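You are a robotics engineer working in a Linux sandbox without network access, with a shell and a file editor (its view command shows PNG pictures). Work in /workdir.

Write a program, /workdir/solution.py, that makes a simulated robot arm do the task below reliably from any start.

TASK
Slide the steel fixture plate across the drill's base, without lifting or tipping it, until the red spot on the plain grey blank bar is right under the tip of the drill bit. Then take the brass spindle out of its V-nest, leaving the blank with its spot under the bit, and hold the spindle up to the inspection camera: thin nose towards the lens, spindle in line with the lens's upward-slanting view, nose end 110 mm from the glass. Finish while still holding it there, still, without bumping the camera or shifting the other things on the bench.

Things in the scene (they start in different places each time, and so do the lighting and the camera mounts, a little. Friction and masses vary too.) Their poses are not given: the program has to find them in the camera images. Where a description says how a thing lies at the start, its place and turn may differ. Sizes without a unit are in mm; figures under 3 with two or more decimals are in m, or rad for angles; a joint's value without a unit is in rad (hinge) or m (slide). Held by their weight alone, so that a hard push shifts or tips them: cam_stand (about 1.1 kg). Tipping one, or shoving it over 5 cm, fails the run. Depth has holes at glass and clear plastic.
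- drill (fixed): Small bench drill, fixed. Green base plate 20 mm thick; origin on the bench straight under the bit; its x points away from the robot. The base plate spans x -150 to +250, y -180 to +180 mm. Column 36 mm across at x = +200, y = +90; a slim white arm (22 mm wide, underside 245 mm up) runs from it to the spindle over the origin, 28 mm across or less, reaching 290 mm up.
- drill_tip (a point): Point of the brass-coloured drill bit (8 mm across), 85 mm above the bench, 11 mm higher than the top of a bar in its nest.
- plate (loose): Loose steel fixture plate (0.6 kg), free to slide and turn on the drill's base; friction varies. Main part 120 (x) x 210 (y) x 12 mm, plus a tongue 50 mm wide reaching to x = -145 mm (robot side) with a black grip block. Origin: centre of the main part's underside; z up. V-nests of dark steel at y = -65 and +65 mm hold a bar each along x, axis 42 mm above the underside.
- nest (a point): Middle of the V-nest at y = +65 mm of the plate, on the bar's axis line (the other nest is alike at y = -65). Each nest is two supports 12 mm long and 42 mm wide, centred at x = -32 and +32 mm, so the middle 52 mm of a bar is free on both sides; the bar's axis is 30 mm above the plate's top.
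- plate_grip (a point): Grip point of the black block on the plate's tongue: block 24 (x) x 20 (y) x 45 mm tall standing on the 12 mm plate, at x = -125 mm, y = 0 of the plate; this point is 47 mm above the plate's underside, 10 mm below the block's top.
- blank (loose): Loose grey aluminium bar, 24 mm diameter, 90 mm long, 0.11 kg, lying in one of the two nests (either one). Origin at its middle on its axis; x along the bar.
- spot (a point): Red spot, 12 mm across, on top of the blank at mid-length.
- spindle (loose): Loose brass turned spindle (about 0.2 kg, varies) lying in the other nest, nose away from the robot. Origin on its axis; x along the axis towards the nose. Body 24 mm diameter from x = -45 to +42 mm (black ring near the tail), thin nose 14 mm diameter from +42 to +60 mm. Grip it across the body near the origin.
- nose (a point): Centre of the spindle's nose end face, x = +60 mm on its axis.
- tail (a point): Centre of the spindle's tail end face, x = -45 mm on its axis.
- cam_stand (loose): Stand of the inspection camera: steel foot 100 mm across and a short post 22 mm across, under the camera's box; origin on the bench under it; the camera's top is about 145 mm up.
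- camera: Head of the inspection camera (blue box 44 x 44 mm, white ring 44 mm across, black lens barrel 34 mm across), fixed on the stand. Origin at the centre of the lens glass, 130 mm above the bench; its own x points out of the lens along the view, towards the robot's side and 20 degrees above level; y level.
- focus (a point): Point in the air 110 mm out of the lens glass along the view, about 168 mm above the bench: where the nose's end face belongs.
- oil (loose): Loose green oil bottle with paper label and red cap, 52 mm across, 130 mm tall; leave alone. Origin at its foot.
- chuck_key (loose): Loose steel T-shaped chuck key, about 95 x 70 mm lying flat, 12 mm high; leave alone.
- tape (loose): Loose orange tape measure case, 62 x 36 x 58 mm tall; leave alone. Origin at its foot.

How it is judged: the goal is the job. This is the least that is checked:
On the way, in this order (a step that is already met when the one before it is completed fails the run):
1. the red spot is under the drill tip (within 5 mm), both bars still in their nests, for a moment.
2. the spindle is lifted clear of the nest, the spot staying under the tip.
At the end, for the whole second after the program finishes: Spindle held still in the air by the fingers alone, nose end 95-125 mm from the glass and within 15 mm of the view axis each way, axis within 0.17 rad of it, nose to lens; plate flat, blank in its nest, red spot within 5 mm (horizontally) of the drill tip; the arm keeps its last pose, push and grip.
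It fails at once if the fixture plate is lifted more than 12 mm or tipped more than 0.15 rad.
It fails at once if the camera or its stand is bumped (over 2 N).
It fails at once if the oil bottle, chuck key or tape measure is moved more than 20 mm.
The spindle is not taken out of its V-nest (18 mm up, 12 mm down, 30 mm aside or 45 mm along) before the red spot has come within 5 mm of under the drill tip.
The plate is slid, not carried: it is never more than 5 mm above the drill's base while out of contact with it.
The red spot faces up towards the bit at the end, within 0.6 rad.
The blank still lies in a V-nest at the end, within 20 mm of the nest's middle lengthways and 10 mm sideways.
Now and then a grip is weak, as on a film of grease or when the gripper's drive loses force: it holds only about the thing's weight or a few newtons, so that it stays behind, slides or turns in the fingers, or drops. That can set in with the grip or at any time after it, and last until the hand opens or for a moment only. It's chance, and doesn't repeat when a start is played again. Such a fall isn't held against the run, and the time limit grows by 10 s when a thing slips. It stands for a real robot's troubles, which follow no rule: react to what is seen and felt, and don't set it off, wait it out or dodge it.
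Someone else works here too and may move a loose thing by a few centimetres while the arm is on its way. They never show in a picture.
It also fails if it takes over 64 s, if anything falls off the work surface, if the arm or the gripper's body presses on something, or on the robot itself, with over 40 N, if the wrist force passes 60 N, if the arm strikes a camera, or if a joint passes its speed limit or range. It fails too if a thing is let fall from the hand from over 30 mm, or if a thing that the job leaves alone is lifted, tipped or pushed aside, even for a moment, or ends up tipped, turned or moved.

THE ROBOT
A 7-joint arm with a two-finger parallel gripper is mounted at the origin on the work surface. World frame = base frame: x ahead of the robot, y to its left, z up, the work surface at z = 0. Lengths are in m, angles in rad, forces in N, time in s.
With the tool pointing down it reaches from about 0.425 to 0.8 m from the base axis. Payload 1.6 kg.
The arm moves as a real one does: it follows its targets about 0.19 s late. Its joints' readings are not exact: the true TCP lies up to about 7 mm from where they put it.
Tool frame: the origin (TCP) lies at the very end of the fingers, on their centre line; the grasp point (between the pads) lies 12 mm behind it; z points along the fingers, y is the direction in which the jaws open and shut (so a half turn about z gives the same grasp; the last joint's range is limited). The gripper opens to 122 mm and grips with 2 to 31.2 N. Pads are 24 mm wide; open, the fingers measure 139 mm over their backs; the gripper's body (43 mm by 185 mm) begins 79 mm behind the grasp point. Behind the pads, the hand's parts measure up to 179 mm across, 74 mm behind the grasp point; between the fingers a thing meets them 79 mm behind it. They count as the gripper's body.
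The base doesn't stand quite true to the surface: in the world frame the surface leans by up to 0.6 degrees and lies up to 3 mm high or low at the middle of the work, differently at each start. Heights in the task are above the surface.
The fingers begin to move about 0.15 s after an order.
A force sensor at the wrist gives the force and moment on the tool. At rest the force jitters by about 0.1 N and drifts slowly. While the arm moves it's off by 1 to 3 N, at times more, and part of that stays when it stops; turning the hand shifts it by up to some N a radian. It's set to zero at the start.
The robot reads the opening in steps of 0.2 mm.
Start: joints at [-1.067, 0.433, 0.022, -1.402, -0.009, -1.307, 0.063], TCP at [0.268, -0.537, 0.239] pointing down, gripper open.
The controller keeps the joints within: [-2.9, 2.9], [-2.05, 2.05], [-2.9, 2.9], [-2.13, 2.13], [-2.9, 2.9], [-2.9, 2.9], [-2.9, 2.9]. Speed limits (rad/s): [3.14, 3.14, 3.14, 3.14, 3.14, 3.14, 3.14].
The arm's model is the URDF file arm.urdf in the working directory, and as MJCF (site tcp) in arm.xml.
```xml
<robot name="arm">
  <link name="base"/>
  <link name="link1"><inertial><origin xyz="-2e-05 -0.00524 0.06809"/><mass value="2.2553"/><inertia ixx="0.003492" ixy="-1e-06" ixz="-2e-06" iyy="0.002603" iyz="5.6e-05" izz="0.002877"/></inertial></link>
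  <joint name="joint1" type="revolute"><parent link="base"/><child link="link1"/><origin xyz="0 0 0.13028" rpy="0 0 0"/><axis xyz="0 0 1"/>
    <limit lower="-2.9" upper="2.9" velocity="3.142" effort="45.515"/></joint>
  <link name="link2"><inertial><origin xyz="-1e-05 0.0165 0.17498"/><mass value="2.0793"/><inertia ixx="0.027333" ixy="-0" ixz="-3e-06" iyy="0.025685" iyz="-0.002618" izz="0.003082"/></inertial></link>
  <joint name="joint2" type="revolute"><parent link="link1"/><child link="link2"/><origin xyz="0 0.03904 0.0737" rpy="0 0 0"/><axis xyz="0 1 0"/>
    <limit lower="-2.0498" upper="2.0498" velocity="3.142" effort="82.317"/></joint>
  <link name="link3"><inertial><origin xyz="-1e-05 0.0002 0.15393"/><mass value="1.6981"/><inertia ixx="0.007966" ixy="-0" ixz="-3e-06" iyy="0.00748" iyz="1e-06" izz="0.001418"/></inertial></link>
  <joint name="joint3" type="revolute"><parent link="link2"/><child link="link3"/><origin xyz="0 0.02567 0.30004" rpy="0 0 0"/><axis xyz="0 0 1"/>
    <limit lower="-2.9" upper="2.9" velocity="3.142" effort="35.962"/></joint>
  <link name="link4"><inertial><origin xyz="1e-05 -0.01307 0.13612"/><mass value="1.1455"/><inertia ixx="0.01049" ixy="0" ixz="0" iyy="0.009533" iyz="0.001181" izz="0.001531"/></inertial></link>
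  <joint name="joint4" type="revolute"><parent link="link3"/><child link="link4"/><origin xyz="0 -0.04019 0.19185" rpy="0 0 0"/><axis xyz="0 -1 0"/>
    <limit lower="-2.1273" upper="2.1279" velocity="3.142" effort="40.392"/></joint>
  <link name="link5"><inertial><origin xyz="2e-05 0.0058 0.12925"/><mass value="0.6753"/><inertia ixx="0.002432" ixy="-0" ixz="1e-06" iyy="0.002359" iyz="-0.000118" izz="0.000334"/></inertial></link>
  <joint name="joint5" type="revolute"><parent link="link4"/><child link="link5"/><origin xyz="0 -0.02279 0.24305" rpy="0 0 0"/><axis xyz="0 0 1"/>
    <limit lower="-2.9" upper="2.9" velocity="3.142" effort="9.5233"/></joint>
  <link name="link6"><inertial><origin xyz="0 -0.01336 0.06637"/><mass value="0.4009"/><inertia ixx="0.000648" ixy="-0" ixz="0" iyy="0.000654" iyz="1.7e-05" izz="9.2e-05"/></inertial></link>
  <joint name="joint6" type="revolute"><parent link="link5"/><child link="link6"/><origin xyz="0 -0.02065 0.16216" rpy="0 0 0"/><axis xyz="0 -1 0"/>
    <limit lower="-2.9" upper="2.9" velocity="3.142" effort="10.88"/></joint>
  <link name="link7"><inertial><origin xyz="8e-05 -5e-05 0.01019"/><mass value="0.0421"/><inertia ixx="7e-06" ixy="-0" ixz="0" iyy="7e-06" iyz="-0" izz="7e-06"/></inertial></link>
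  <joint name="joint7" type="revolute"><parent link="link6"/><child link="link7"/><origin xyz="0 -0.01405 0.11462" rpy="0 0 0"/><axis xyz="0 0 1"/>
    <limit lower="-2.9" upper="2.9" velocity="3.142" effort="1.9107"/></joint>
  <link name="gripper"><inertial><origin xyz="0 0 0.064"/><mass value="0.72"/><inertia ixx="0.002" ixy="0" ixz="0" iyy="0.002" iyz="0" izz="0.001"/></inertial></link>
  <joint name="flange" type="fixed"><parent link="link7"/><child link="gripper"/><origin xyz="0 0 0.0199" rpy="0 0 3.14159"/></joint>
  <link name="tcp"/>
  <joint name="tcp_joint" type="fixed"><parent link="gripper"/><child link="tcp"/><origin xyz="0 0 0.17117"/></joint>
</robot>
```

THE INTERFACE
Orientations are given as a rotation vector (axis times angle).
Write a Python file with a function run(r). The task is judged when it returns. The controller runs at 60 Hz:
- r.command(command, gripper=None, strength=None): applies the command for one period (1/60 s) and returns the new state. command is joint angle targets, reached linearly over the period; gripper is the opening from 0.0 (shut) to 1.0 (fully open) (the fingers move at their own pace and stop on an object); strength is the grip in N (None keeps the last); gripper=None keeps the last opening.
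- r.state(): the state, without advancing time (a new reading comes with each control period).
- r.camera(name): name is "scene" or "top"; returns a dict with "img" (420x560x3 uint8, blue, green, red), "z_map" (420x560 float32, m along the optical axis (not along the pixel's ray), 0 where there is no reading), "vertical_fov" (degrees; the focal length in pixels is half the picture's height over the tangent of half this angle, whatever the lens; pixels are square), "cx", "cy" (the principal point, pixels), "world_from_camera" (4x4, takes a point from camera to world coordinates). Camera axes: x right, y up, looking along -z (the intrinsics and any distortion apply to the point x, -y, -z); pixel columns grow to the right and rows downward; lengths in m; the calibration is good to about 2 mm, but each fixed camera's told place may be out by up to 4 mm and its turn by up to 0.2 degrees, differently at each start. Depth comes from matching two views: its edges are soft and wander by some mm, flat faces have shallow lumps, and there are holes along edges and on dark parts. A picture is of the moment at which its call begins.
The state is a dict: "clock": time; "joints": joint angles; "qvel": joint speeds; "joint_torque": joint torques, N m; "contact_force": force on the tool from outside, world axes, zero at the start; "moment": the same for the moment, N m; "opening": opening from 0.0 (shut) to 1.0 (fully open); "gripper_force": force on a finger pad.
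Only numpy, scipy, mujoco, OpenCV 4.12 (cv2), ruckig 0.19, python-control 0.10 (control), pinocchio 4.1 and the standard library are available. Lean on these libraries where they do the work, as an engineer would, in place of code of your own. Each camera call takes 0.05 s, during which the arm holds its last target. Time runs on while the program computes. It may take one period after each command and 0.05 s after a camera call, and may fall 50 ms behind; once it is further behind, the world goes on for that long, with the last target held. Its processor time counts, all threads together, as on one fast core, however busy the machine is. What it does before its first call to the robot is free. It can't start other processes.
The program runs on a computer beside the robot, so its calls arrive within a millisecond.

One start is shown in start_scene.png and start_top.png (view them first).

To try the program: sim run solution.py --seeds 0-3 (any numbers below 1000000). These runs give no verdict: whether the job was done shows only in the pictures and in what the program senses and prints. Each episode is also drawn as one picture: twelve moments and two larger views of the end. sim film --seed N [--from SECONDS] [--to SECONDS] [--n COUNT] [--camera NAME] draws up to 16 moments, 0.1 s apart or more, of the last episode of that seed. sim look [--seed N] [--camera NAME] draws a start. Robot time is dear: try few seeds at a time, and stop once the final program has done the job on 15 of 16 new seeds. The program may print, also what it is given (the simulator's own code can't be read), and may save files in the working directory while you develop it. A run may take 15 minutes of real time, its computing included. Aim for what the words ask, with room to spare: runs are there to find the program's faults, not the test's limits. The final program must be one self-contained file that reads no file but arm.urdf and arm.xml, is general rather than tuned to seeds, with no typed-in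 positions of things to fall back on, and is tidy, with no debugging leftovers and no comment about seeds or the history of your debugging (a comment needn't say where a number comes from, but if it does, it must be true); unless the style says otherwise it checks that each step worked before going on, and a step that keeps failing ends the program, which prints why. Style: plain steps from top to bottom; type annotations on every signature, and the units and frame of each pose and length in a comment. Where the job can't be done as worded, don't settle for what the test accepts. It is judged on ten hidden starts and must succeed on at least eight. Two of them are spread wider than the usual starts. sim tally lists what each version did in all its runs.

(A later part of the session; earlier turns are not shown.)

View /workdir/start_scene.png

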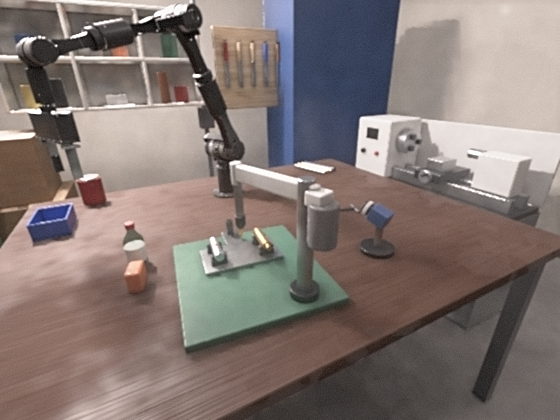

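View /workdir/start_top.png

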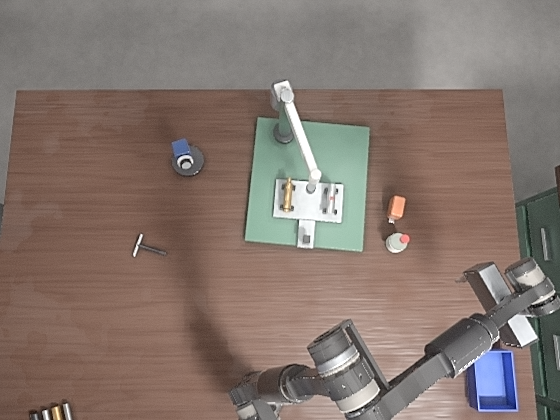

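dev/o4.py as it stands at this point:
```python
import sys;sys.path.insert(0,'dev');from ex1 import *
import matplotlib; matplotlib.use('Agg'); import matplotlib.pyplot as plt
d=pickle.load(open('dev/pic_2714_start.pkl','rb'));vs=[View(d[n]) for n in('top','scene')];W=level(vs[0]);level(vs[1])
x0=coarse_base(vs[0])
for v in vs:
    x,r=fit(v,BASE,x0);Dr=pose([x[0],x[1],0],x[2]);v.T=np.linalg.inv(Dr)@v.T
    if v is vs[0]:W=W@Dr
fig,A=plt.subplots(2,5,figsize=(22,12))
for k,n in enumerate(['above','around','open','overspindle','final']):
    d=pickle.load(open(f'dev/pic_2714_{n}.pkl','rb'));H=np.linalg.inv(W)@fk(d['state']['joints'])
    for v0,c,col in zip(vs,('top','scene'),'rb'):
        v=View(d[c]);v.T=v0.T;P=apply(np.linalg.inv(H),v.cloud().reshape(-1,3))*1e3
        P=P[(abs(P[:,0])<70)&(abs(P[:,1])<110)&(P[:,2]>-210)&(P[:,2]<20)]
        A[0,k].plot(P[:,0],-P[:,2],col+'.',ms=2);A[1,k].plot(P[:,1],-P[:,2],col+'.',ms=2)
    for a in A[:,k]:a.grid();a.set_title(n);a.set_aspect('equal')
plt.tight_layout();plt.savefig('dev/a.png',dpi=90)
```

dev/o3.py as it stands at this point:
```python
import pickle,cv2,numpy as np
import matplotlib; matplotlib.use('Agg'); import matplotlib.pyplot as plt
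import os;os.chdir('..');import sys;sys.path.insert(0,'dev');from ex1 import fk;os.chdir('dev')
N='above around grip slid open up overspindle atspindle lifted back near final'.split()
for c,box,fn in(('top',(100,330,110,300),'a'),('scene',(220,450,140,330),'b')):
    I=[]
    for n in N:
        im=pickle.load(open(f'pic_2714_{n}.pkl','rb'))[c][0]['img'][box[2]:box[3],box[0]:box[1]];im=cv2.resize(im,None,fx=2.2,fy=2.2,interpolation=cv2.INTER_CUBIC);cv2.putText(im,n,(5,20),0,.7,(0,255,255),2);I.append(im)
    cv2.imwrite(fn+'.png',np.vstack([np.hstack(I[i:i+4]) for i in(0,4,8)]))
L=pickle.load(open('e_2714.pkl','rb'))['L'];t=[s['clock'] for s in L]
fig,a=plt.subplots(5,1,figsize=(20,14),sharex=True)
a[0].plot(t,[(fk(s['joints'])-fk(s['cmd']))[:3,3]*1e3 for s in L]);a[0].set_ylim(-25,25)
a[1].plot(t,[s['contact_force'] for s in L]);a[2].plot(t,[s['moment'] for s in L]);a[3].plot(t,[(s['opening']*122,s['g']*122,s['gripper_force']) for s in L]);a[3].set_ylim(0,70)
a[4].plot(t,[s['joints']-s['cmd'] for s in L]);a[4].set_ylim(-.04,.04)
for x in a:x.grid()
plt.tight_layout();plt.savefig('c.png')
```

```bash
cd /workdir; cat > solution.py <<'E'
"""Slide the blank's spot under the drill bit, then hold the spindle up to the inspection camera.

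Units are metres, radians, newtons and seconds. A pose is a 4x4 matrix. Unless a comment names
another frame, poses and points are in the BENCH frame: origin on the bench straight under the
bit, x along the drill's base away from the robot, z up.
The HAND frame has its origin at the grasp point, y along the jaws and z from the fingers to the wrist.
"""
from __future__ import annotations

from dataclasses import dataclass
from itertools import product
from typing import Any, Callable, Iterator, Sequence

import cv2
import mujoco
import numpy as np
import ruckig
from scipy.optimize import least_squares
from scipy.spatial import cKDTree
from scipy.spatial.transform import Rotation

Array = np.ndarray

# Drill (m, bench frame).
BASE_TOP = 0.020
BASE_OUTLINE = [(-0.15, -0.18), (0.25, -0.18), (0.25, 0.18), (-0.15, 0.18)]
DRILL_SKELETON = [(0.0, 0.0, 0.085), (0.0, 0.0, 0.27), (0.2, 0.09, 0.27), (0.2, 0.09, 0.02)]
# Plate (m, plate frame: centre of the main part's underside, tongue along -x).
PLATE_TOP = 0.012
PLATE_OUTLINE = [(-0.06, -0.105), (0.06, -0.105), (0.06, 0.105), (-0.06, 0.105),
                 (-0.06, 0.025), (-0.145, 0.025), (-0.145, -0.025), (-0.06, -0.025)]
BLOCK = np.array([-0.125, 0.0, 0.044])
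BLOCK_WIDTH = 0.020
NEST_Y, NEST_Z = 0.065, 0.042
BEVEL = 0.0008  # m by which rounded edges look inset
# Bars (m, each in its own frame: x along the axis, towards the spindle's nose).
BAR_RADIUS, NOSE_RADIUS = 0.012, 0.007
TAIL_X, SHOULDER_X, NOSE_X = -0.045, 0.042, 0.060
# Inspection camera: m above the bench, rad above level, m from the glass to the nose.
LENS_HEIGHT, LENS_ELEVATION, FOCUS_DISTANCE = 0.130, np.radians(20), 0.110
# Gripper (m, hand frame; grip in N).
TCP_IN_HAND = np.array([[1, 0, 0, 0], [0, -1, 0, 0], [0, 0, -1, -0.012], [0, 0, 0, 1.0]])
BODY_CENTRE, BODY_HALF = np.array([0.0, 0.0, 0.119]), np.array([0.0215, 0.090, 0.040])
FULL_OPENING, FULL_GRIP = 0.122, 31.0
# Motion.
PERIOD = 1 / 60  # s
LANE_X, LANE_Z = -0.14, 0.19  # m, bench frame: where the hand passes the drill and clears the rest
SHOW_ROLL = np.radians(45)  # hand's roll about the spindle, which opens the top camera's view of it
# Acceptance (m) and persistence.
SPOT_SET, SPOT_KEPT, NOSE_SET = 0.002, 0.0035, 0.003
TRIES = 4


class StepFailed(Exception):
    """A step did not work; the message says why."""


# ---------------------------------------------------------------- geometry

def pose(at: Sequence[float] = (0, 0, 0), yaw: float = 0, pitch: float = 0, roll: float = 0) -> Array:
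    """Pose in the caller's frame from a position (m) and intrinsic z-y-x angles (rad)."""
    result = np.eye(4)
    result[:3, :3] = Rotation.from_euler("ZYX", [yaw, pitch, roll]).as_matrix()
    result[:3, 3] = at
    return result


def planar(xy_yaw: Sequence[float]) -> Array:
    """Pose in the caller's frame from x, y (m) and yaw (rad)."""
    return pose((xy_yaw[0], xy_yaw[1], 0), xy_yaw[2])


def apply(frame: Array, points: Array | Sequence[float]) -> Array:
    """Take points (m) out of a frame into the frame that its pose is given in."""
    return np.asarray(points) @ frame[:3, :3].T + frame[:3, 3]


def between(a: Array, b: Array) -> Array:
    """Pose b in the frame of pose a."""
    return np.linalg.solve(a, b)


def yaw_of(frame: Array) -> float:
    """Heading (rad) of a pose's x axis."""
    return float(np.arctan2(frame[1, 0], frame[0, 0]))


def separation(a: Array, b: Array) -> tuple[float, float]:
    """Distance (m) and angle (rad) between two poses in the same frame."""
    gap = between(a, b)
    return float(np.linalg.norm(gap[:3, 3])), float(Rotation.from_matrix(gap[:3, :3]).magnitude())


def close(a: Array, b: Array, distance: float, angle: float) -> bool:
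    """Whether two poses agree within a distance (m) and an angle (rad)."""
    gap, turn = separation(a, b)
    return gap < distance and turn < angle


def shifted(frame: Array, by: Sequence[float]) -> Array:
    """The pose moved by a vector (m) along the axes of the frame it is given in."""
    return pose(by) @ frame


def blend(a: Array, b: Array, shares: Array) -> Array:
    """Poses on the straight way from a (share 0) to b (share 1)."""
    turn = Rotation.from_matrix(a[:3, :3].T @ b[:3, :3]).as_rotvec()
    path = np.tile(a, (len(shares), 1, 1))
    path[:, :3, :3] = a[:3, :3] @ Rotation.from_rotvec(np.outer(shares, turn)).as_matrix()
    path[:, :3, 3] += np.outer(shares, b[:3, 3] - a[:3, 3])
    return path


def box_distance(points: Array, centre: Sequence[float], half: Sequence[float]) -> Array:
    """Signed distance (m) from points to a box aligned with the axes of their frame."""
    excess = np.abs(points - centre) - half
    return np.linalg.norm(np.maximum(excess, 0), axis=-1) + np.minimum(excess.max(axis=-1), 0)


def discs(radius: float, *xs: float) -> Array:
    """Rim points of discs across the x axis (m, the part's own frame); two span a cylinder."""
    angle = np.linspace(0, 2 * np.pi, 20, endpoint=False)
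    return np.vstack([np.c_[np.full(20, x), radius * np.sin(angle), radius * np.cos(angle)] for x in xs])


# ---------------------------------------------------------------- pictures

class View:
    """The average of some pictures from one camera, with the camera's pose in the bench frame."""

    def __init__(self, shots: list[dict], camera: Array) -> None:
        self.camera = camera
        self.bgr = np.mean([shot["img"] for shot in shots], axis=0, dtype=np.float32)
        self.lab = cv2.cvtColor(self.bgr / 255, cv2.COLOR_BGR2Lab)
        depths = np.array([shot["z_map"] for shot in shots])
        self.depth = np.where(depths.all(axis=0), depths.mean(axis=0), np.nan)  # m along the optical axis
        self.nearest = cv2.erode(np.nan_to_num(self.depth, nan=9.0), np.ones((5, 5)))  # m, around each pixel
        self.focal = len(self.depth) / 2 / np.tan(np.radians(shots[0]["vertical_fov"]) / 2)  # pixels
        self.centre = np.array([shots[0]["cx"], shots[0]["cy"]])  # pixels

    def cloud(self, mask: Array | bool = True) -> Array:
        """Points (m, bench frame) of the masked pixels that have a depth."""
        rows, columns = np.nonzero(np.isfinite(self.depth) & mask)
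        depth = self.depth[rows, columns]
        scale = depth / self.focal
        return apply(self.camera, np.c_[(columns - self.centre[0]) * scale, (self.centre[1] - rows) * scale, -depth])

    def project(self, points: Array) -> tuple[Array, Array]:
        """Pixels (column, row) and depths (m) of points in the bench frame."""
        local = (points - self.camera[:3, 3]) @ self.camera[:3, :3]
        depth = -local[..., 2]
        return self.centre + self.focal * local[..., :2] * (1, -1) / depth[..., None], depth

    def sees(self, points: Array) -> Array:
        """Whether nothing stands in front of each point (m, bench frame)."""
        pixels, depth = self.project(points)
        return sample(self.nearest, pixels[None], cv2.INTER_NEAREST)[0] > depth - 0.04

    def brass(self) -> Array:
        """How brass-coloured each pixel is, from 0 to 1."""
        return np.clip((self.lab[..., 2] - np.abs(self.lab[..., 1]) - 4) / 10, 0, 1)


def sample(image: Array, pixels: Array, method: int = cv2.INTER_CUBIC) -> Array:
    """Image values on a two-dimensional grid of (column, row) positions."""
    return cv2.remap(image, pixels.astype(np.float32), None, method)


class Window:
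    """A square of pixels around a point (m, bench frame), in which convex parts can be drawn."""

    FINE = 5  # drawing cells along a pixel

    def __init__(self, view: View, middle: Array, size: int) -> None:
        self.view, self.size = view, size
        self.corner = view.project(middle)[0].round() - size // 2
        self.grid = np.dstack(np.meshgrid(np.arange(size), np.arange(size))) + self.corner
        coarse = np.arange(size * self.FINE) // self.FINE
        self.pixel_of_cell = coarse[:, None] * size + coarse

    def cut(self, image: Array) -> Array:
        """The window's pixels of an image, one in each row."""
        return sample(image, self.grid, cv2.INTER_NEAREST).reshape(self.size ** 2, -1)

    def cover(self, parts: list[Array]) -> Array:
        """Each pixel's share of the background and of each part (corner points in m, back to front)."""
        labels = np.zeros(self.pixel_of_cell.shape, np.uint8)
        for label, part in enumerate(parts, 1):
            cells = (self.view.project(part)[0] - self.corner + 0.5) * self.FINE - 0.5
            cv2.fillConvexPoly(labels, cv2.convexHull(np.int32(np.round(cells * 16))), label, shift=4)
        count = len(parts) + 1
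        shares = np.bincount((self.pixel_of_cell * count + labels).ravel(), minlength=self.size ** 2 * count)
        shares = shares.reshape(self.size, self.size, count) / self.FINE ** 2
        return cv2.GaussianBlur(shares, (5, 5), 0.6).reshape(-1, count)


def fit_drawing(mismatch: Callable[[Array], Array], start: Array, noise: float) -> tuple[Array, float]:
    """Two lengths (m) and an angle (rad) that make a drawing match a picture best, and the cost left."""
    steps = np.array([0.001, 0.001, 0.02])

    def slopes(values: Array) -> Array:
        """Central differences, wide enough to span the drawing's cells."""
        return np.array([mismatch(values + step) - mismatch(values - step) for step in np.diag(steps)]).T / (2 * steps)

    fit = least_squares(lambda change: mismatch(start + change), np.zeros(3), lambda change: slopes(start + change),
                        x_scale=4 * steps, loss="soft_l1", f_scale=noise, max_nfev=10, ftol=1e-4)
    return start + fit.x, float(fit.cost)


def outline_edges(corners: list[tuple[float, float]], height: float) -> Array:
    """Pairs of close points along the top edges of a slab (m, the slab's frame; corners anticlockwise)."""
    pairs = []
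    for start, end in zip(np.array(corners), np.roll(corners, -1, axis=0)):
        length = np.linalg.norm(end - start)
        along = (end - start) / length
        for distance in np.arange(0.006, length - 0.005, 0.004):
            point = start + distance * along + BEVEL * np.array([-along[1], along[0]])
            pairs.append([(*point, height - BEVEL), (*(point + 0.001 * along), height - BEVEL)])
    return np.array(pairs)


BASE_EDGES = outline_edges(BASE_OUTLINE, BASE_TOP)  # m, bench frame
PLATE_EDGES = outline_edges(PLATE_OUTLINE, PLATE_TOP)  # m, plate frame


def fit_edges(view: View, edges: Array, frame: Array, reaches: Sequence[float]) -> tuple[Array, int]:
    """Slide and turn a pose until its edges lie on the picture's, searching by each reach (pixels) in turn.

    Returns the pose and the number of edge points that agree with it.
    """
    for reach in reaches:
        points = apply(frame, edges)
        pixels, ahead = view.project(points)[0].transpose(1, 0, 2)
        along = (ahead - pixels) / np.linalg.norm(ahead - pixels, axis=1, keepdims=True)
        across = along[:, ::-1] * (-1, 1)
        offsets = np.arange(-reach - 0.5, reach + 0.51, 0.125)
        lines = pixels[:, None] + offsets[:, None] * across[:, None]
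        colours = np.mean([sample(view.lab, lines + k * along[:, None]) for k in (-1, 0, 1)], axis=0)
        contrast = np.linalg.norm((colours[:, 8:] - colours[:, :-8]) * (1, 2, 2), axis=2)
        peak = contrast.argmax(axis=1)
        good = (peak > 0) & (peak < contrast.shape[1] - 1) & (contrast.max(axis=1) > 4) & view.sees(points[:, 0])
        if good.sum() < 10:
            return frame, 0
        found, normals = (pixels + offsets[peak + 4, None] * across)[good], across[good]
        fit = least_squares(
            lambda change: ((view.project(apply(frame @ planar(change), edges[good, 0]))[0] - found) * normals).sum(1),
            np.zeros(3), x_scale=(0.01, 0.01, 0.1), loss="cauchy", f_scale=0.5)
        frame = frame @ planar(fit.x)
    return frame, int((np.abs(fit.fun) < 0.7).sum())


# ---------------------------------------------------------------- finding things

def find_bench(view: View) -> Array:
    """A frame lying in the bench's surface, in the world frame (the view's camera is in the world frame)."""
    points = view.cloud()[::7]
    points = points[(np.abs(points[:, 2]) < 0.025) & (points[:, 0] > 0.1) & (np.abs(points[:, 1]) < 0.6)]
    terms = np.c_[points[:, :2], np.ones(len(points))]
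    slope_x, slope_y, height = least_squares(lambda plane: terms @ plane - points[:, 2],
                                             (0, 0, np.percentile(points[:, 2], 30)), loss="cauchy", f_scale=0.002).x
    return pose((0, 0, height), pitch=-slope_x, roll=slope_y)


def find_drill(top: View) -> Array:
    """The drill's pose, in a frame that lies in the bench's surface and holds the view's camera."""
    green = cv2.morphologyEx(np.uint8(top.lab[..., 1] < -4), cv2.MORPH_OPEN, np.ones((3, 3)))
    points = top.cloud(green > 0)
    points = points[np.abs(points[:, 2] - BASE_TOP) < 0.008, :2]
    if len(points) < 2000:
        raise StepFailed("the drill's green base is not in sight")
    points = points[np.linalg.norm(points - np.median(points, axis=0), axis=1) < 0.32]
    centre, _, degrees = cv2.minAreaRect(np.float32(points))
    rough = planar((*centre, np.radians((degrees + 45) % 90 - 45))) @ pose((-0.05, 0, 0))
    drill, support = fit_edges(top, BASE_EDGES, rough, (6, 3, 2, 2))
    if support < len(BASE_EDGES) / 3:
        raise StepFailed("the outline of the drill's base does not fit the picture")
    return drill


def search_plate(views: Sequence[View]) -> Array:
    """The plate's rough pose, by matching its relief to a height map of the drill's base."""
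    cell, cells, reach = 0.003, 200, 55
    bounds = [(-cell * cells / 2, cell * cells / 2)] * 2
    points = np.vstack([view.cloud() for view in views])
    points = points[(points[:, 2] < 0.09) & (np.abs(points[:, :2]).max(axis=1) < bounds[0][1])]
    hits = np.histogram2d(*points[:, :2].T, cells, bounds)[0]
    total = np.histogram2d(*points[:, :2].T, cells, bounds, weights=np.clip(points[:, 2] - BASE_TOP, 0, 0.03))[0]
    heights, known = np.float32(total / np.maximum(hits, 1)), np.float32(hits > 0)
    grid = cell * np.mgrid[-reach:reach + 1, -reach:reach + 1, 0:1][..., 0].transpose(1, 2, 0)
    matches = []
    for yaw in np.radians(np.arange(-45, 46, 2.5)):
        x, y, _ = apply(pose(yaw=-yaw), grid).transpose(2, 0, 1)
        slab = ((abs(x) < 0.06) & (abs(y) < 0.105)) | ((abs(x + 0.1) < 0.045) & (abs(y) < 0.025))
        raised = (((abs(x) < 0.045) & (abs(abs(y) - NEST_Y) < BAR_RADIUS))
                  | ((abs(x - BLOCK[0]) < 0.012) & (abs(y) < BLOCK_WIDTH / 2)))
        relief = np.float32(np.where(raised, 0.03, PLATE_TOP * slab))
        score = 2 * cv2.matchTemplate(heights, relief, cv2.TM_CCORR) - cv2.matchTemplate(known, relief ** 2, cv2.TM_CCORR)
        place = (np.array(np.unravel_index(score.argmax(), score.shape)) + reach + 0.5) * cell + bounds[0][0]
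        matches.append((score.max(), *place, yaw))
    return shifted(planar(max(matches)[1:]), (0, 0, BASE_TOP))


def find_plate(top: View, scene: View) -> Array:
    """The plate's pose, wherever it lies on the drill's base."""
    plate, support = fit_edges(top, PLATE_EDGES, search_plate((top, scene)), (3, 2, 2))
    if support < 25:
        raise StepFailed("the plate's outline is not in sight")
    return plate


def find_spot(top: View, plate: Array) -> Array:
    """The red spot (m, plate frame), on the bar that is not brass."""
    x, y = np.meshgrid(np.arange(-0.025, 0.0251, 0.001), np.arange(-0.008, 0.0081, 0.001))
    tops = {side: top.project(apply(plate, np.dstack([x, y + side, np.full_like(x, NEST_Z + BAR_RADIUS)])))[0]
            for side in (-NEST_Y, NEST_Y)}
    side = min(tops, key=lambda key: sample(top.brass(), tops[key]).mean())
    redness = sample(top.lab, tops[side])[..., 1]
    redness -= np.median(redness)
    if redness.max() < 4:
        raise StepFailed("the red spot is not in sight")
    along = np.average(x, weights=np.maximum(redness - 0.3 * redness.max(), 0))
    return np.array([along, side, NEST_Z + BAR_RADIUS])


def lens_pose(xy_yaw: Sequence[float]) -> Array:
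    """Pose of the lens glass, x along its view, from its x, y (m) and heading (rad)."""
    return pose((xy_yaw[0], xy_yaw[1], LENS_HEIGHT), xy_yaw[2], -LENS_ELEVATION)


def camera_parts(xy_yaw: Array) -> list[Array]:
    """The inspection camera's parts as seen from above, back to front (corner points, m, bench frame)."""
    foot = planar(xy_yaw) @ pose((-0.054, 0, 0), pitch=-np.pi / 2)
    # m, lens frame, measured from pictures: box, its front and top, neck, ring, its front, barrel, glass.
    box = np.array(list(product((-0.025, -0.081), (-0.021, 0.021), (-0.021, 0.021))))
    head = [box, box[:4], box[1::2], discs(0.017, -0.025, -0.020), discs(0.022, -0.020, -0.0085),
            discs(0.022, -0.0085), discs(0.017, -0.0085, -0.0015), discs(0.014, 0.0)]
    lens = lens_pose(xy_yaw)
    return [apply(foot, discs(0.05, 0, 0.014)), apply(foot, discs(0.05, 0.014))] + [apply(lens, part) for part in head]


def find_lens(top: View) -> Array:
    """Pose of the inspection camera's lens glass, x along its view."""
    blue = top.cloud(top.lab[..., 2] < -10)
    blue = blue[(np.abs(blue[:, 2] - LENS_HEIGHT) < 0.03) & (np.abs(blue[:, 0]) < 0.35)]
    if len(blue) < 60:
        raise StepFailed("the inspection camera is not in sight")
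    box = np.median(blue, axis=0)
    window = Window(top, box - (0.01, 0, 0.04), 52)
    clear = window.cut(top.nearest)[:, 0] > top.project(box)[1] - 0.06
    picture = window.cut(top.bgr)[clear]

    def mismatch(xy_yaw: Array) -> Array:
        """Colour errors of the drawing, each part taking the colour that suits it best."""
        shares = window.cover(camera_parts(xy_yaw))[clear]
        colours = np.linalg.solve(shares.T @ shares + 1e-3 * np.eye(shares.shape[1]), shares.T @ picture)
        return (shares @ colours - picture).ravel()

    starts = [np.array([box[0] + 0.055 * np.cos(yaw), box[1] + 0.055 * np.sin(yaw), yaw])
              for yaw in np.radians(np.arange(100, 261, 5))]
    return lens_pose(fit_drawing(mismatch, min(starts, key=lambda start: np.abs(mismatch(start)).sum()), 20)[0])


def fit_spindle(views: Sequence[View], place: Callable[[Array], Array], starts: list[Array]) -> Array:
    """The spindle's pose, among those that `place` makes of two lengths (m) and an angle (rad)."""
    middle = np.mean([place(start)[:3, 3] for start in starts], axis=0)
    windows = [Window(view, middle, 64) for view in views]
    depths = [view.project(middle)[1] for view in views]
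    clear = [window.cut(window.view.nearest)[:, 0] > depth - 0.07 for window, depth in zip(windows, depths)]
    brass = np.concatenate([window.cut(window.view.brass())[keep, 0] for window, keep in zip(windows, clear)])
    parts = [discs(BAR_RADIUS, TAIL_X, SHOULDER_X), discs(NOSE_RADIUS, SHOULDER_X, NOSE_X)]

    def mismatch(values: Array) -> Array:
        """The drawn spindle's share of each unhidden pixel, less the brass seen there."""
        spindle = place(values)
        drawn = [apply(spindle, part) for part in parts]
        return np.concatenate([1 - window.cover(drawn)[keep, 0] for window, keep in zip(windows, clear)]) - brass

    likeliest = sorted(starts, key=lambda start: np.square(mismatch(start)).sum())[:2]
    best = min((fit_drawing(mismatch, start, 1.0) for start in likeliest), key=lambda fit: fit[1])[0]
    if np.minimum(mismatch(best) + brass, brass).sum() < 40:
        raise StepFailed("too little of the spindle is in sight")
    return place(best)


def find_nested_spindle(views: Sequence[View], nest: Array) -> Array | None:
    """The spindle's pose if it lies in the nest at the given pose, nose away from the robot."""
    try:
        spindle = fit_spindle(views, lambda values: nest @ planar(values),
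                              [np.array([x, 0, 0]) for x in (-0.02, -0.005, 0.005, 0.02)])
    except StepFailed:
        return None
    along = between(nest, spindle)[0, 3]
    settled = nest @ pose((along, 0, 0))
    return settled if abs(along) < 0.03 and close(settled, spindle, 0.006, 0.12) else None


def find_loose_spindle(views: Sequence[View]) -> Array:
    """The pose of the spindle lying level anywhere around the drill."""
    points = np.vstack([view.cloud(view.brass() > 0.6) for view in views])
    points = points[(np.abs(points[:, 2] - 0.045) < 0.04) & (np.abs(points[:, 0]) < 0.38) & (np.abs(points[:, 1]) < 0.8)]
    if len(points) < 30:
        raise StepFailed("the spindle is not in sight")
    tree = cKDTree(points)
    points = points[tree.query_ball_point(points[tree.query_ball_point(points, 0.03, return_length=True).argmax()], 0.09)]
    height = max(np.percentile(points[:, 2], 85) - BAR_RADIUS, BAR_RADIUS)
    axis = np.linalg.eigh(np.cov(points[:, :2].T))[1][:, 1]
    starts = [np.array([*points[:, :2].mean(axis=0), np.arctan2(way[1], way[0])]) for way in (axis, -axis)]
    return fit_spindle(views, lambda values: shifted(planar(values), (0, 0, height)), starts)


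def find_held_spindle(views: Sequence[View], hand: Array, expected: Array) -> Array:
    """The spindle's pose in the hand frame; flat pads only let it slide and turn in their own plane."""
    starts = [np.array([x, 0, turn]) for x in (-0.015, 0, 0.015) for turn in np.radians(np.arange(-105, 106, 15))]
    spindle = fit_spindle(views, lambda values: hand @ expected @ pose((values[0], 0, values[1]), pitch=values[2]), starts)
    return between(hand, spindle)


def find_hand(views: Sequence[View], hand: Array) -> Array:
    """The hand's pose: the one the joints give, shifted until the gripper's body fits the depth maps."""
    points = apply(np.linalg.inv(hand), np.vstack([view.cloud() for view in views]))
    points = points[(box_distance(points, BODY_CENTRE, BODY_HALF) < 0.018) & (points[:, 2] > 0.11)
                    & (np.abs(points[:, 1]) > 0.035)]
    if len(points) < 100:
        raise StepFailed("the gripper's body is not in sight")
    fit = least_squares(lambda shift: np.r_[box_distance(points - shift, BODY_CENTRE, BODY_HALF), shift / 2],
                        np.zeros(3), x_scale=0.005, loss="cauchy", f_scale=0.002)
    return hand @ pose(fit.x)


class Cameras:
    """The top and scene cameras, tied to the bench frame by the bench's surface and the drill's base."""

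    def __init__(self, robot: Any) -> None:
        self.robot = robot
        self.poses: dict[str, Array] = {}  # bench frame
        views, surfaces = {}, {}
        for name in ("top", "scene"):
            shots = [robot.camera(name) for _ in range(3)]
            views[name] = View(shots, shots[0]["world_from_camera"])
            surfaces[name] = find_bench(views[name])
            views[name].camera = between(surfaces[name], views[name].camera)
        top, scene = views["top"], views["scene"]
        drill = find_drill(top)
        self.bench = surfaces["top"] @ drill  # world frame
        top.camera, scene.camera = between(drill, top.camera), between(drill, scene.camera)
        edges = np.vstack([BASE_EDGES, apply(find_plate(top, scene), PLATE_EDGES)])
        self.poses = {"top": top.camera, "scene": between(fit_edges(scene, edges, np.eye(4), (6, 4, 2, 2))[0], scene.camera)}

    def view(self, name: str, shots: int) -> View:
        """A fresh view from one camera."""
        return View([self.robot.camera(name) for _ in range(shots)], self.poses[name])

    def look(self, shots: int = 2) -> tuple[View, View]:
        """Fresh top and scene views."""
        return self.view("top", shots), self.view("scene", 1)


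# ---------------------------------------------------------------- the arm

class Arm:
    """Moves the hand through poses in the bench frame."""

    def __init__(self, robot: Any, bench: Array) -> None:
        self.robot = robot
        self.model = mujoco.MjModel.from_xml_path("arm.xml")
        self.data = mujoco.MjData(self.model)
        self.limits = self.model.jnt_range[:, 1] - 0.015  # rad, either way
        self.bench = bench  # the bench's pose in the frame of the joint readings
        self.state = robot.state()
        self.command = np.array(self.state["joints"])  # rad
        self.jaws, self.grip = FULL_OPENING, FULL_GRIP  # m, N
        self.carrying = False

    def hand_at(self, joints: Array) -> Array:
        """The hand's pose at given joint angles (rad)."""
        self.data.qpos[:] = joints
        mujoco.mj_kinematics(self.model, self.data)
        tcp = np.eye(4)
        tcp[:3, :3], tcp[:3, 3] = self.data.site("tcp").xmat.reshape(3, 3), self.data.site("tcp").xpos
        return between(self.bench, tcp @ np.linalg.inv(TCP_IN_HAND))

    def hand(self) -> Array:
        """The hand's measured pose."""
        return self.hand_at(self.robot.state()["joints"])

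    def target(self) -> Array:
        """The hand's commanded pose."""
        return self.hand_at(self.command)

    def opening(self) -> float:
        """The gap (m) between the pads."""
        return self.state["opening"] * FULL_OPENING

    def grips(self, width: float) -> bool:
        """Whether the pads press firmly on something of this width (m)."""
        return abs(self.opening() - width) < 0.003 and self.state["gripper_force"] > 0.6 * FULL_GRIP

    def force(self) -> Array:
        """The force (N, world axes) on the tool."""
        return np.array(self.state["contact_force"])

    def correct(self, seen: Array) -> None:
        """Take up the difference between the hand's pose as seen and as the joints give it."""
        self.bench = self.bench @ pose(self.hand()[:3, 3] - seen[:3, 3])

    def solve(self, hand: Array, joints: Array) -> Array:
        """Joint angles (rad) near the given ones for a hand pose; the elbow is slow to swing sideways."""
        goal, jacobian = self.bench @ hand @ TCP_IN_HAND, np.zeros((6, 7))
        freedom = np.array([1, 1, 0.02, 1, 1, 1, 1])
        for _ in range(3):
            tcp = self.bench @ self.hand_at(joints) @ TCP_IN_HAND
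            mujoco.mj_comPos(self.model, self.data)
            mujoco.mj_jacSite(self.model, self.data, jacobian[:3], jacobian[3:], self.model.site("tcp").id)
            error = np.r_[goal[:3, 3] - tcp[:3, 3], cv2.Rodrigues(goal[:3, :3] @ tcp[:3, :3].T)[0].ravel()]
            step = freedom * (jacobian.T @ np.linalg.solve(jacobian * freedom @ jacobian.T + 1e-5 * np.eye(6), error))
            joints = np.clip(joints + step, -self.limits, self.limits)
        return joints

    def reaches(self, way: Sequence[Array]) -> bool:
        """Whether the hand can follow straight moves through these poses, clear of the joint limits."""
        joints = self.command
        for goal in way:
            for hand in blend(self.hand_at(joints), goal, np.linspace(0.1, 1, 10)):
                joints = self.solve(hand, joints)
            if not close(self.hand_at(joints), goal, 0.001, 0.01) or np.any(np.abs(joints) > self.limits - 0.04):
                return False
        return True

    def tick(self, joints: Array) -> None:
        """Head for joint angles (rad) for one period, at no more than 2 rad/s."""
        step = joints - self.command
        self.command = self.command + step / max(1.0, np.abs(step).max() / (2 * PERIOD))
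        self.state = self.robot.command(self.command, self.jaws / FULL_OPENING, self.grip)
        if self.carrying and self.opening() < 1.5 * BAR_RADIUS:
            self.carrying = False
            raise StepFailed("the spindle slipped out of the fingers")

    def wait(self, seconds: float) -> None:
        """Hold the target."""
        for _ in range(round(seconds / PERIOD)):
            self.tick(self.command)

    def move(self, goal: Array, speed: float = 0.35, touch: float = 20.0) -> bool:
        """Move straight to a pose at up to `speed` (m/s); stop and return False on a push of `touch` (N)."""
        start, rest = self.target(), self.force()
        distance, angle = separation(start, goal)
        length = max(distance, 0.3 * angle)  # m, a turn counting as the wrist's swing
        if length < 0.0003:
            return True
        limits, profile = ruckig.InputParameter(1), ruckig.Trajectory(1)
        limits.target_position = [length]
        limits.max_velocity, limits.max_acceleration, limits.max_jerk = [speed], [0.8], [5.0]
        ruckig.Ruckig(1).calculate(limits, profile)
        times = np.linspace(0, profile.duration, int(profile.duration / PERIOD) + 2)[1:]
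        for hand in blend(start, goal, np.array([profile.at_time(t)[0][0] for t in times]) / length):
            self.tick(self.solve(hand, self.command))
            if np.linalg.norm(self.force() - rest) > touch:
                self.relax()
                return False
        return True

    def follow(self, way: Sequence[Array], speed: float = 0.35) -> None:
        """Move through poses in free space, at up to `speed` (m/s), and come to rest."""
        for goal in way:
            if not self.move(goal, speed):
                raise StepFailed("the hand ran into something")
        self.wait(0.45)
        if not close(self.target(), way[-1], 0.003, 0.03):
            raise StepFailed("a pose is out of the arm's reach")

    def relax(self) -> None:
        """Bring the target to where the arm is, which takes the spring out of it."""
        for joints in np.linspace(self.command, self.state["joints"], 12)[1:]:
            self.tick(np.clip(joints, -self.limits, self.limits))

    def close_on(self, width: float) -> None:
        """Close gently on something of a given width (m), then grip it with full force."""
        self.grip = 5.0
        while self.jaws > width - 0.004:
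            self.jaws -= (0.09 if self.jaws > width + 0.014 else 0.03) * PERIOD
            self.tick(self.command)
        self.jaws, self.grip = 0.0, FULL_GRIP
        self.wait(0.3)
        self.relax()

    def open_to(self, width: float) -> None:
        """Open the jaws to a width (m)."""
        self.carrying = False
        self.jaws, self.grip = width, FULL_GRIP
        self.wait(0.45)

    def route(self, goal: Array) -> list[Array]:
        """Poses that lead from the target to a goal: up, back to the lane, along it, and in from above."""
        start = self.target()
        way = [shifted(start, (0, 0, max(LANE_Z - start[2, 3], 0)))]
        for end in (way[0], goal):
            way.append(pose((min(end[0, 3], LANE_X), end[1, 3], max(end[2, 3], LANE_Z)),
                            np.clip(yaw_of(end), -0.5, 0.5)))
        return way + [shifted(goal, (0, 0, max(LANE_Z - goal[2, 3], 0))), goal]


# ---------------------------------------------------------------- the job

@dataclass
class Cell:
    """The robot, its cameras and the red spot (m, plate frame)."""

    arm: Arm
    cameras: Cameras
    spot: Array

    def spot_error(self, plate: Array) -> float:
        """Horizontal distance (m) from the spot to the bit, for a pose of the plate."""
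        return float(np.linalg.norm(apply(plate, self.spot)[:2]))

    def spindle_nest(self, plate: Array) -> Array:
        """The pose of the spindle's nest, for a pose of the plate."""
        return plate @ pose((0, -self.spot[1], NEST_Z))

    def look(self) -> tuple[View, View]:
        """Fresh top and scene views, which also correct the hand's position."""
        views = self.cameras.look()
        self.arm.correct(find_hand(views, self.arm.hand()))
        return views

    def check_plate(self, views: tuple[View, View]) -> Array:
        """The plate's pose, provided that the spot is still under the bit."""
        plate = find_plate(*views)
        if self.spot_error(plate) > SPOT_KEPT:
            raise StepFailed(f"the spot is {1000 * self.spot_error(plate):.1f} mm from under the bit")
        return plate


def survey(robot: Any) -> Cell:
    """Find the drill, the plate, the spot and the inspection camera while the arm is out of the way."""
    cameras = Cameras(robot)
    top, scene = cameras.look(4)
    find_lens(top)
    return Cell(Arm(robot, cameras.bench), cameras, find_spot(top, find_plate(top, scene)))


def plate_goal(cell: Cell, plate: Array) -> Array:
    """The plate's pose with the spot under the bit, turned as now but roughly square to the drill."""
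    turned = pose((0, 0, BASE_TOP), np.clip(yaw_of(plate), -0.1, 0.1))
    return shifted(turned, -apply(turned, cell.spot) * (1, 1, 0))


def grip_block(cell: Cell, plate: Array) -> None:
    """Take hold of the plate's block, looking again on the way in case the plate has been moved."""
    arm = cell.arm
    arm.jaws = 0.1
    for _ in range(TRIES):
        for lean in np.radians((0, 5, 10, 15, 20)):  # away from the robot, for a block too near to it
            grasp, end = (frame @ pose(BLOCK, pitch=lean) for frame in (plate, plate_goal(cell, plate)))
            if close(arm.target(), grasp, 0.025, 0.3):
                way = [grasp]
            else:
                way = arm.route(shifted(grasp, (0, 0, 0.06)))
            if arm.reaches(way + [grasp, end]):
                break
        else:
            raise StepFailed("the plate's block is out of reach")
        arm.follow(way)
        plate = find_plate(*cell.look())
        grasp = plate @ pose(BLOCK, pitch=lean)
        if len(way) > 1 and close(way[-1], grasp, 0.065, 0.3):
            arm.follow([shifted(grasp, (0, 0, 0.06)), grasp], 0.15)
            plate = find_plate(*cell.look())
        if close(arm.hand(), plate @ pose(BLOCK, pitch=lean), 0.005, 0.06):
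            arm.close_on(BLOCK_WIDTH)
            if not arm.grips(BLOCK_WIDTH):
                raise StepFailed("the fingers have no firm hold of the block")
            return
    raise StepFailed("the hand cannot be lined up with the block")


def drag_plate(cell: Cell, unloaded: float) -> None:
    """Steer the held plate by sight until the spot is under the bit; `unloaded` is the free hand's z force (N)."""
    arm = cell.arm
    plate = find_plate(*cell.cameras.look(1))
    goal_yaw = yaw_of(plate_goal(cell, plate))
    first = held = between(arm.hand(), plate)  # hand frame
    target, velocity, rise = arm.target(), np.zeros(2), 0.0  # pose, m/s, m
    for _ in range(25):
        for _ in range(18):
            plate = arm.hand() @ held
            error = -apply(plate, cell.spot)[:2]
            distance = np.linalg.norm(error)
            speed = np.clip(2.0 * distance, 0.005, 0.06) if distance > 0.0005 else 0.0
            velocity += 0.25 * (speed * error / max(distance, 1e-6) - velocity)
            turn = np.clip(1.5 * (goal_yaw - yaw_of(plate)), -0.2, 0.2) * min(distance / 0.02, 1) * PERIOD
            # Yield upwards or downwards so as to rest lightly on the plate.
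            lift = np.clip(rise + 0.0007 * (arm.force()[2] - unloaded - 1.0) * PERIOD, -0.003, 0.005) - rise
            rise += lift
            target[:3, :3] = pose(yaw=turn)[:3, :3] @ target[:3, :3]
            target[:3, 3] += (*(velocity * PERIOD), lift)
            arm.tick(arm.solve(target, arm.command))
            if np.linalg.norm(arm.force()) > 25:
                raise StepFailed("the plate is stuck")
        hand = arm.hand()
        expected = hand @ held
        flat = pose((*expected[:2, 3], BASE_TOP), yaw_of(expected))
        plate, support = fit_edges(cell.cameras.view("top", 1), PLATE_EDGES, flat, (3, 2))
        held = between(hand, plate)
        if support < 20 or not close(first @ pose(BLOCK), held @ pose(BLOCK), 0.009, 0.12):
            raise StepFailed("the block slipped in the fingers")
        if cell.spot_error(plate) < 0.001:
            return


def slide_plate(cell: Cell) -> None:
    """Step 1: bring the spot under the bit, and check it with the plate let go."""
    arm = cell.arm
    plate = find_plate(*cell.cameras.look())
    if cell.spot_error(plate) < SPOT_KEPT - 0.001:
        return
    for _ in range(TRIES):
        try:
            unloaded = arm.force()[2]
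            grip_block(cell, plate)
            drag_plate(cell, unloaded)
        except StepFailed as trouble:
            print(f"sliding the plate: {trouble}")
        arm.relax()
        arm.open_to(0.06)
        plate = find_plate(*cell.cameras.look())
        print(f"the spot is {1000 * cell.spot_error(plate):.1f} mm from under the bit")
        if cell.spot_error(plate) < SPOT_SET:
            return
    raise StepFailed("the spot could not be brought under the bit")


def showing_poses(lens: Array, held: Array) -> Iterator[Array]:
    """Hand poses, best first, that put the nose at the focus; `held` is the spindle's pose in the hand frame."""
    spindle = lens @ pose((FOCUS_DISTANCE + NOSE_X, 0, 0), np.pi)
    for share in (1.0, 0.7, 0.4):
        yield spindle @ pose(roll=-np.sign(lens[1, 3]) * share * SHOW_ROLL) @ np.linalg.inv(held)


def crowding(obstacles: Array, hand: Array, opening: float) -> int:
    """How many obstacle points (m) lie in the room that the hand takes, its jaws `opening` (m) apart."""
    points = apply(np.linalg.inv(hand), obstacles)
    points[:, 1] = np.abs(points[:, 1])
    fingers = box_distance(points, (0, opening / 2 + 0.005, 0.04), (0.014, 0.007, 0.046)) < 0
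    body = box_distance(points, BODY_CENTRE, BODY_HALF) < 0.022
    return int(fingers.sum() + 50 * body.sum())


def loose_grasps(views: Sequence[View], spindle: Array) -> list[tuple[Array, float]]:
    """Grasps (hand pose in the spindle's frame, opening in m) of a loose spindle, the least crowded first."""
    drill = np.vstack([np.linspace(a, b, 40) for a, b in zip(DRILL_SKELETON, DRILL_SKELETON[1:])])
    seen = np.vstack([view.cloud() for view in views])
    seen = seen[(seen[:, 2] > 0.005) & (seen[:, 2] < 0.16) & (np.linalg.norm(seen - spindle[:3, 3], axis=1) < 0.18)]
    obstacles = np.vstack([seen, drill])
    grasps = [(pose((along, 0, 0.003), pitch=lean, roll=roll) @ pose(yaw=flip), opening)
              for along, lean, roll, flip, opening in product((0, 0.015, -0.015), np.radians((0, -15, 15)),
                                                              np.radians((0, -15, 15)), (0, np.pi), (0.056, 0.04))]
    costs = [crowding(obstacles, spindle @ grasp, opening) + 2 * (1 - grasp[2, 2]) / 0.03 + 200 * abs(grasp[0, 3])
             for grasp, opening in grasps]
    return [grasps[k] for k in np.argsort(costs, kind="stable") if costs[k] < 50]


def locate_spindle(cell: Cell, views: tuple[View, View]) -> tuple[Array, Array | None]:
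    """The spindle's pose, and its nest's if it lies in it, provided that the spot is under the bit."""
    nest = cell.spindle_nest(cell.check_plate(views))
    spindle = find_nested_spindle(views, nest)
    return (find_loose_spindle(views), None) if spindle is None else (spindle, nest)


def pick_spindle(cell: Cell) -> Array:
    """Step 2: grip the spindle where it lies and lift it. Returns its pose in the hand frame."""
    arm = cell.arm
    views = cell.cameras.look()
    spindle, nest = locate_spindle(cell, views)
    if nest is None:
        grasps = loose_grasps(views, spindle)
    else:  # between the supports, leaning towards the robot as far as the arm allows
        along = np.clip(0.002, *(between(spindle, nest)[0, 3] + np.array([-0.005, 0.005])))
        grasps = [(pose((along, 0, -0.002), pitch=lean), 0.056) for lean in np.radians((-15, -10, -5, 0))]
    for grasp, opening in grasps:
        way = arm.route(shifted(spindle @ grasp, (0, 0, 0.05)))
        if arm.reaches(way + [spindle @ grasp]):
            break
    else:
        raise StepFailed("the spindle lies where the hand cannot get at it")
    arm.jaws = opening
    arm.follow(way)
    views = cell.look()
    if nest is not None:
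        spindle = cell.spindle_nest(cell.check_plate(views)) @ between(nest, spindle)
    arm.move(shifted(spindle @ grasp, (0, 0, 0.05)))
    if not arm.move(spindle @ grasp, 0.08, touch=6.0):
        arm.move(shifted(arm.target(), (0, 0, 0.002)))
    arm.wait(0.35)
    if not close(arm.hand(), spindle @ grasp, 0.01, 0.1):
        raise StepFailed("the fingers met something on the way down to the spindle")
    if nest is not None:
        cell.check_plate(cell.cameras.look(1))
    arm.close_on(2 * BAR_RADIUS)
    if not arm.grips(2 * BAR_RADIUS):
        raise StepFailed("the fingers have no firm hold of the spindle")
    arm.carrying = True
    arm.move(shifted(arm.target(), (0, 0, 0.025)), 0.05)
    return np.linalg.inv(grasp)


def show_spindle(cell: Cell, held: Array) -> None:
    """Step 3: bring the nose to the focus and correct until it is seen to stay there (`held`: hand frame)."""
    arm = cell.arm
    gripped = held
    lens = find_lens(cell.cameras.view("top", 2))
    ways = (arm.route(shifted(hand, 0.02 * lens[:3, 0])) + [hand] for hand in showing_poses(lens, held))
    way = next((way for way in ways if arm.reaches(way)), None)
    if way is None:
        raise StepFailed("the inspection camera is out of reach with this grip")
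    arm.follow(way[:-1])
    for _ in range(2 * TRIES):
        views = cell.look()
        before, held = held, find_held_spindle(views, arm.hand(), gripped)
        lens = find_lens(views[0])
        cell.check_plate(views)
        if not (close(gripped, held, 0.03, 0.5) and arm.grips(2 * BAR_RADIUS)):
            raise StepFailed("the spindle has slipped in the fingers")
        spindle = between(lens, arm.hand() @ held)  # lens frame
        miss = apply(spindle, (NOSE_X, 0, 0)) - (FOCUS_DISTANCE, 0, 0)
        skew = np.arccos(-spindle[0, 0])
        if np.linalg.norm(miss) < NOSE_SET and skew < 0.05 and close(before, held, 0.002, 0.04):
            print(f"the nose is {1000 * np.linalg.norm(miss):.1f} mm from the focus and {skew:.3f} rad off the view")
            return
        hand = next((hand for hand in showing_poses(lens, held) if arm.reaches([hand])), None)
        if hand is None:
            raise StepFailed("the focus is out of reach with this grip")
        arm.follow([hand], 0.1)
    raise StepFailed("the spindle does not stay at the focus")


def lay_spindle_down(cell: Cell) -> None:
    """Lay the held spindle on the free side of the drill's base, however it has turned in the fingers."""
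    arm = cell.arm
    views = cell.cameras.look()
    held = find_held_spindle(views, arm.hand(), np.eye(4))  # hand frame
    lower = min((apply(held, (x, 0, 0)) for x in (TAIL_X, NOSE_X)), key=lambda end: end[2])  # m, hand frame
    slope = np.arctan2(-lower[2], abs(lower[0]))
    rest = pose((-0.07, np.sign(cell.spot[1]) * 0.125, BASE_TOP + BAR_RADIUS + 0.003))
    # The lower end lands first, and the spindle pivots on it between loosened fingers.
    length, side = np.linalg.norm(lower), np.sign(lower[0])
    arc = [shifted(rest, (side * length * (1 - np.cos(angle)), 0, length * np.sin(angle)))
           for angle in np.linspace(slope, 0, 2 + int(slope / 0.3))]
    arm.follow(arm.route(shifted(arc[0], (0, 0, 0.015))), 0.25)
    arm.move(arc[0], 0.05, touch=4.0)
    arm.grip = 4.0
    for hand in arc[1:]:
        arm.move(hand, 0.05, touch=10.0)
    arm.wait(0.3)


def recover(cell: Cell) -> None:
    """Free the hand and take it to where the cameras can see the plate and the spindle at rest."""
    arm = cell.arm
    if arm.carrying:
        try:
            lay_spindle_down(cell)
        except StepFailed as trouble:
            print(f"laying the spindle down: {trouble}")
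            if arm.carrying:
                raise
    arm.open_to(0.05)
    for side in (-1, 1):
        arm.follow(arm.route(pose((LANE_X - 0.04, side * 0.22, LANE_Z + 0.03))))
        try:
            find_loose_spindle(cell.cameras.look())
            return
        except StepFailed:
            continue
    raise StepFailed("the spindle cannot be found")


def run(r: Any) -> None:
    """Do the job, starting over from the plate if the spindle slips or the plate is disturbed."""
    cv2.setNumThreads(1)
    try:
        cell = survey(r)
        for _ in range(TRIES):
            slide_plate(cell)
            try:
                held = pick_spindle(cell)
                show_spindle(cell, held)
                print("done")
                return
            except StepFailed as trouble:
                print(f"handling the spindle: {trouble}")
            recover(cell)
        raise StepFailed("the spindle could not be held at the focus")
    except StepFailed as trouble:
        print(f"stopped: {trouble}")
E
cat > dev/t1.py <<'E'
import sys,pickle,time;sys.path.insert(0,'.')
from solution import *
np.set_printoptions(precision=1,suppress=True)
class R:
    def __init__(s,d): s.d=d;s.i=0
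    def camera(s,n): s.i+=1;return s.d[n][s.i%len(s.d[n])]
    def state(s): return s.d['state']
def xy(T): return np.r_[T[:3,3]*1e3,np.degrees(yaw_of(T))]
if __name__=='__main__':
  for i in range(6):
    r=R(pickle.load(open(f'dev/s{i}.pkl','rb')));t=time.process_time();c=survey(r);t=time.process_time()-t
    v=c.cameras.look(4);p=find_plate(*v);n=c.spindle_nest(p)
    print(i,round(t,2),xy(p),c.spot*1e3,xy(find_lens(v[0])),xy(between(n,find_nested_spindle(v,n))),xy(between(n,find_loose_spindle(v))))
  r=R(pickle.load(open(f'dev/pic_2714_start.pkl','rb')));c=survey(r)
  for n in 'above around grip slid open up overspindle atspindle lifted back near final'.split():
    r.d=pickle.load(open(f'dev/pic_2714_{n}.pkl','rb'));v=c.cameras.look();t=time.process_time();p=find_plate(*v);t=time.process_time()-t;h=find_hand(v,c.arm.hand())
    print(n,round(t,2),xy(p),fit_edges(v[0],PLATE_EDGES,p,(2,))[1],(h-c.arm.hand())[:3,3]*1e3,between(h,p@pose(BLOCK))[:3,3]*1e3,xy(find_lens(v[0])))
    if n in('lifted','back','near','final'):
        s=find_held_spindle(v,h,pose(pitch=np.radians(27)));print('    ',s[:3,3]*1e3,np.degrees(np.arcsin(-s[2,0])))
E
OMP_NUM_THREADS=1 python dev/t1.py
```

```text
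0 0.54 [11.9 22.9 20.   3.9] [  0.3 -65.   54. ] [  63.9  367.7  130.  -173.7] [-2.8  0.   0.   0. ] [-2.3  1.1 -1.3 -1. ]
1 0.44 [-10.5  -4.5  20.   -1.5] [  0.2 -65.   54. ] [  61.7  361.4  130.  -167.1] [ 0.8  0.   0.  -0. ] [ 0.9 -0.2 -0.9 -1.6]
2 0.4 [ 2.1 12.4 20.  -7.7] [ -1.6 -65.   54. ] [  14.7  344.   130.  -159.9] [-2.5  0.   0.   0. ] [-2.3  0.4 -0.5 -1.1]
3 0.42 [-20.4  -3.6  20.   -6. ] [-0. 65. 54.] [   5.5  502.7  130.  -155.7] [ 2.4  0.   0.  -0. ] [ 2.5  0.1 -0.5 -0.7]
4 0.4 [ 2.7 -6.7 20.  -5.6] [  2.9 -65.   54. ] [ -48.8  415.5  130.  -160.7] [-3.2  0.   0.   0. ] [-1.  -0.6 -0.5 -0.3]
5 0.39 [-21.8  -6.7  20.   -7.8] [ -3.1 -65.   54. ] [  33.5  317.8  130.  -154.4] [-1.5  0.   0.  -0. ] [-0.5  0.4 -1.7 -1.2]
above 0.13 [11.8 22.7 20.   3.9] 64 [ 1.9 -5.1  5. ] [  -1.7    4.8 -143.1] [  64.   367.7  130.  -173.9]
around 0.12 [12.  22.9 20.   3.8] 96 [ 2.5 -4.5  6.3] [-2.1  4.9 -4.4] [  64.   367.7  130.  -174. ]
grip 0.13 [12. 22. 20.  5.] 95 [ 2.1 -4.9  6.2] [-1.3  1.5 -4.3] [  64.   367.5  130.  -173.6]
slid 0.13 [ 4.1 45.  20.  -2.1] 92 [ 2.6 -3.6  5.9] [-1.2  0.2 -3.8] [  64.   367.7  130.  -174.2]
open 0.13 [ 4.  45.2 20.  -2.4] 95 [ 3.2 -4.3  5.1] [  1.1 -12.2  -2.9] [  63.9  367.6  130.  -173.7]
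up 0.13 [ 4.  45.1 20.  -2.4] 85 [ 2.3 -5.5  5.2] [   1.7   -9.  -103.3] [  64.   367.7  130.  -174.1]
overspindle 0.13 [ 3.9 45.1 20.  -2.3] 142 [ 4.  -4.9  5.3] [-144.1  -75.6   -6.7] [  63.9  367.6  130.  -173.7]
atspindle 0.13 [ 3.9 45.1 20.  -2.3] 138 [ 4.5 -3.5  5.5] [-113.7  -76.6   53.8] [  63.9  367.8  130.  -173.9]
lifted 0.13 [ 3.7 53.9 20.  -0.3] 130 [ 3.7 -3.3  5.3] [-143.9  -72.4   -6.8] [  63.8  367.7  130.  -173.8]
     [-4.9 -0.  -1. ] 26.696206753466615
back 0.13 [ 3.7 53.9 20.  -0.3] 126 [ 3.3 -4.   4.7] [ -20.6  -71.3 -129.5] [  63.9  367.6  130.  -173.7]
     [-3.1 -0.   4.9] 31.825727543831515
near 0.13 [ 3.5 54.  20.  -0.2] 180 [ 5.1 -4.4  5. ] [ -66.3 -256.5 -135.9] [  63.9  367.4  130.  -173.3]
     [ 0.1 -0.  -8.1] 31.28767180497884
final 0.12 [ 3.6 54.  20.  -0.2] 180 [ 5.4 -4.9  5.4] [-102.1 -255.7 -118.2] [  63.9  367.7  130.  -173.7]
     [ -4.6  -0.  -18.9] 40.076435438776706
```

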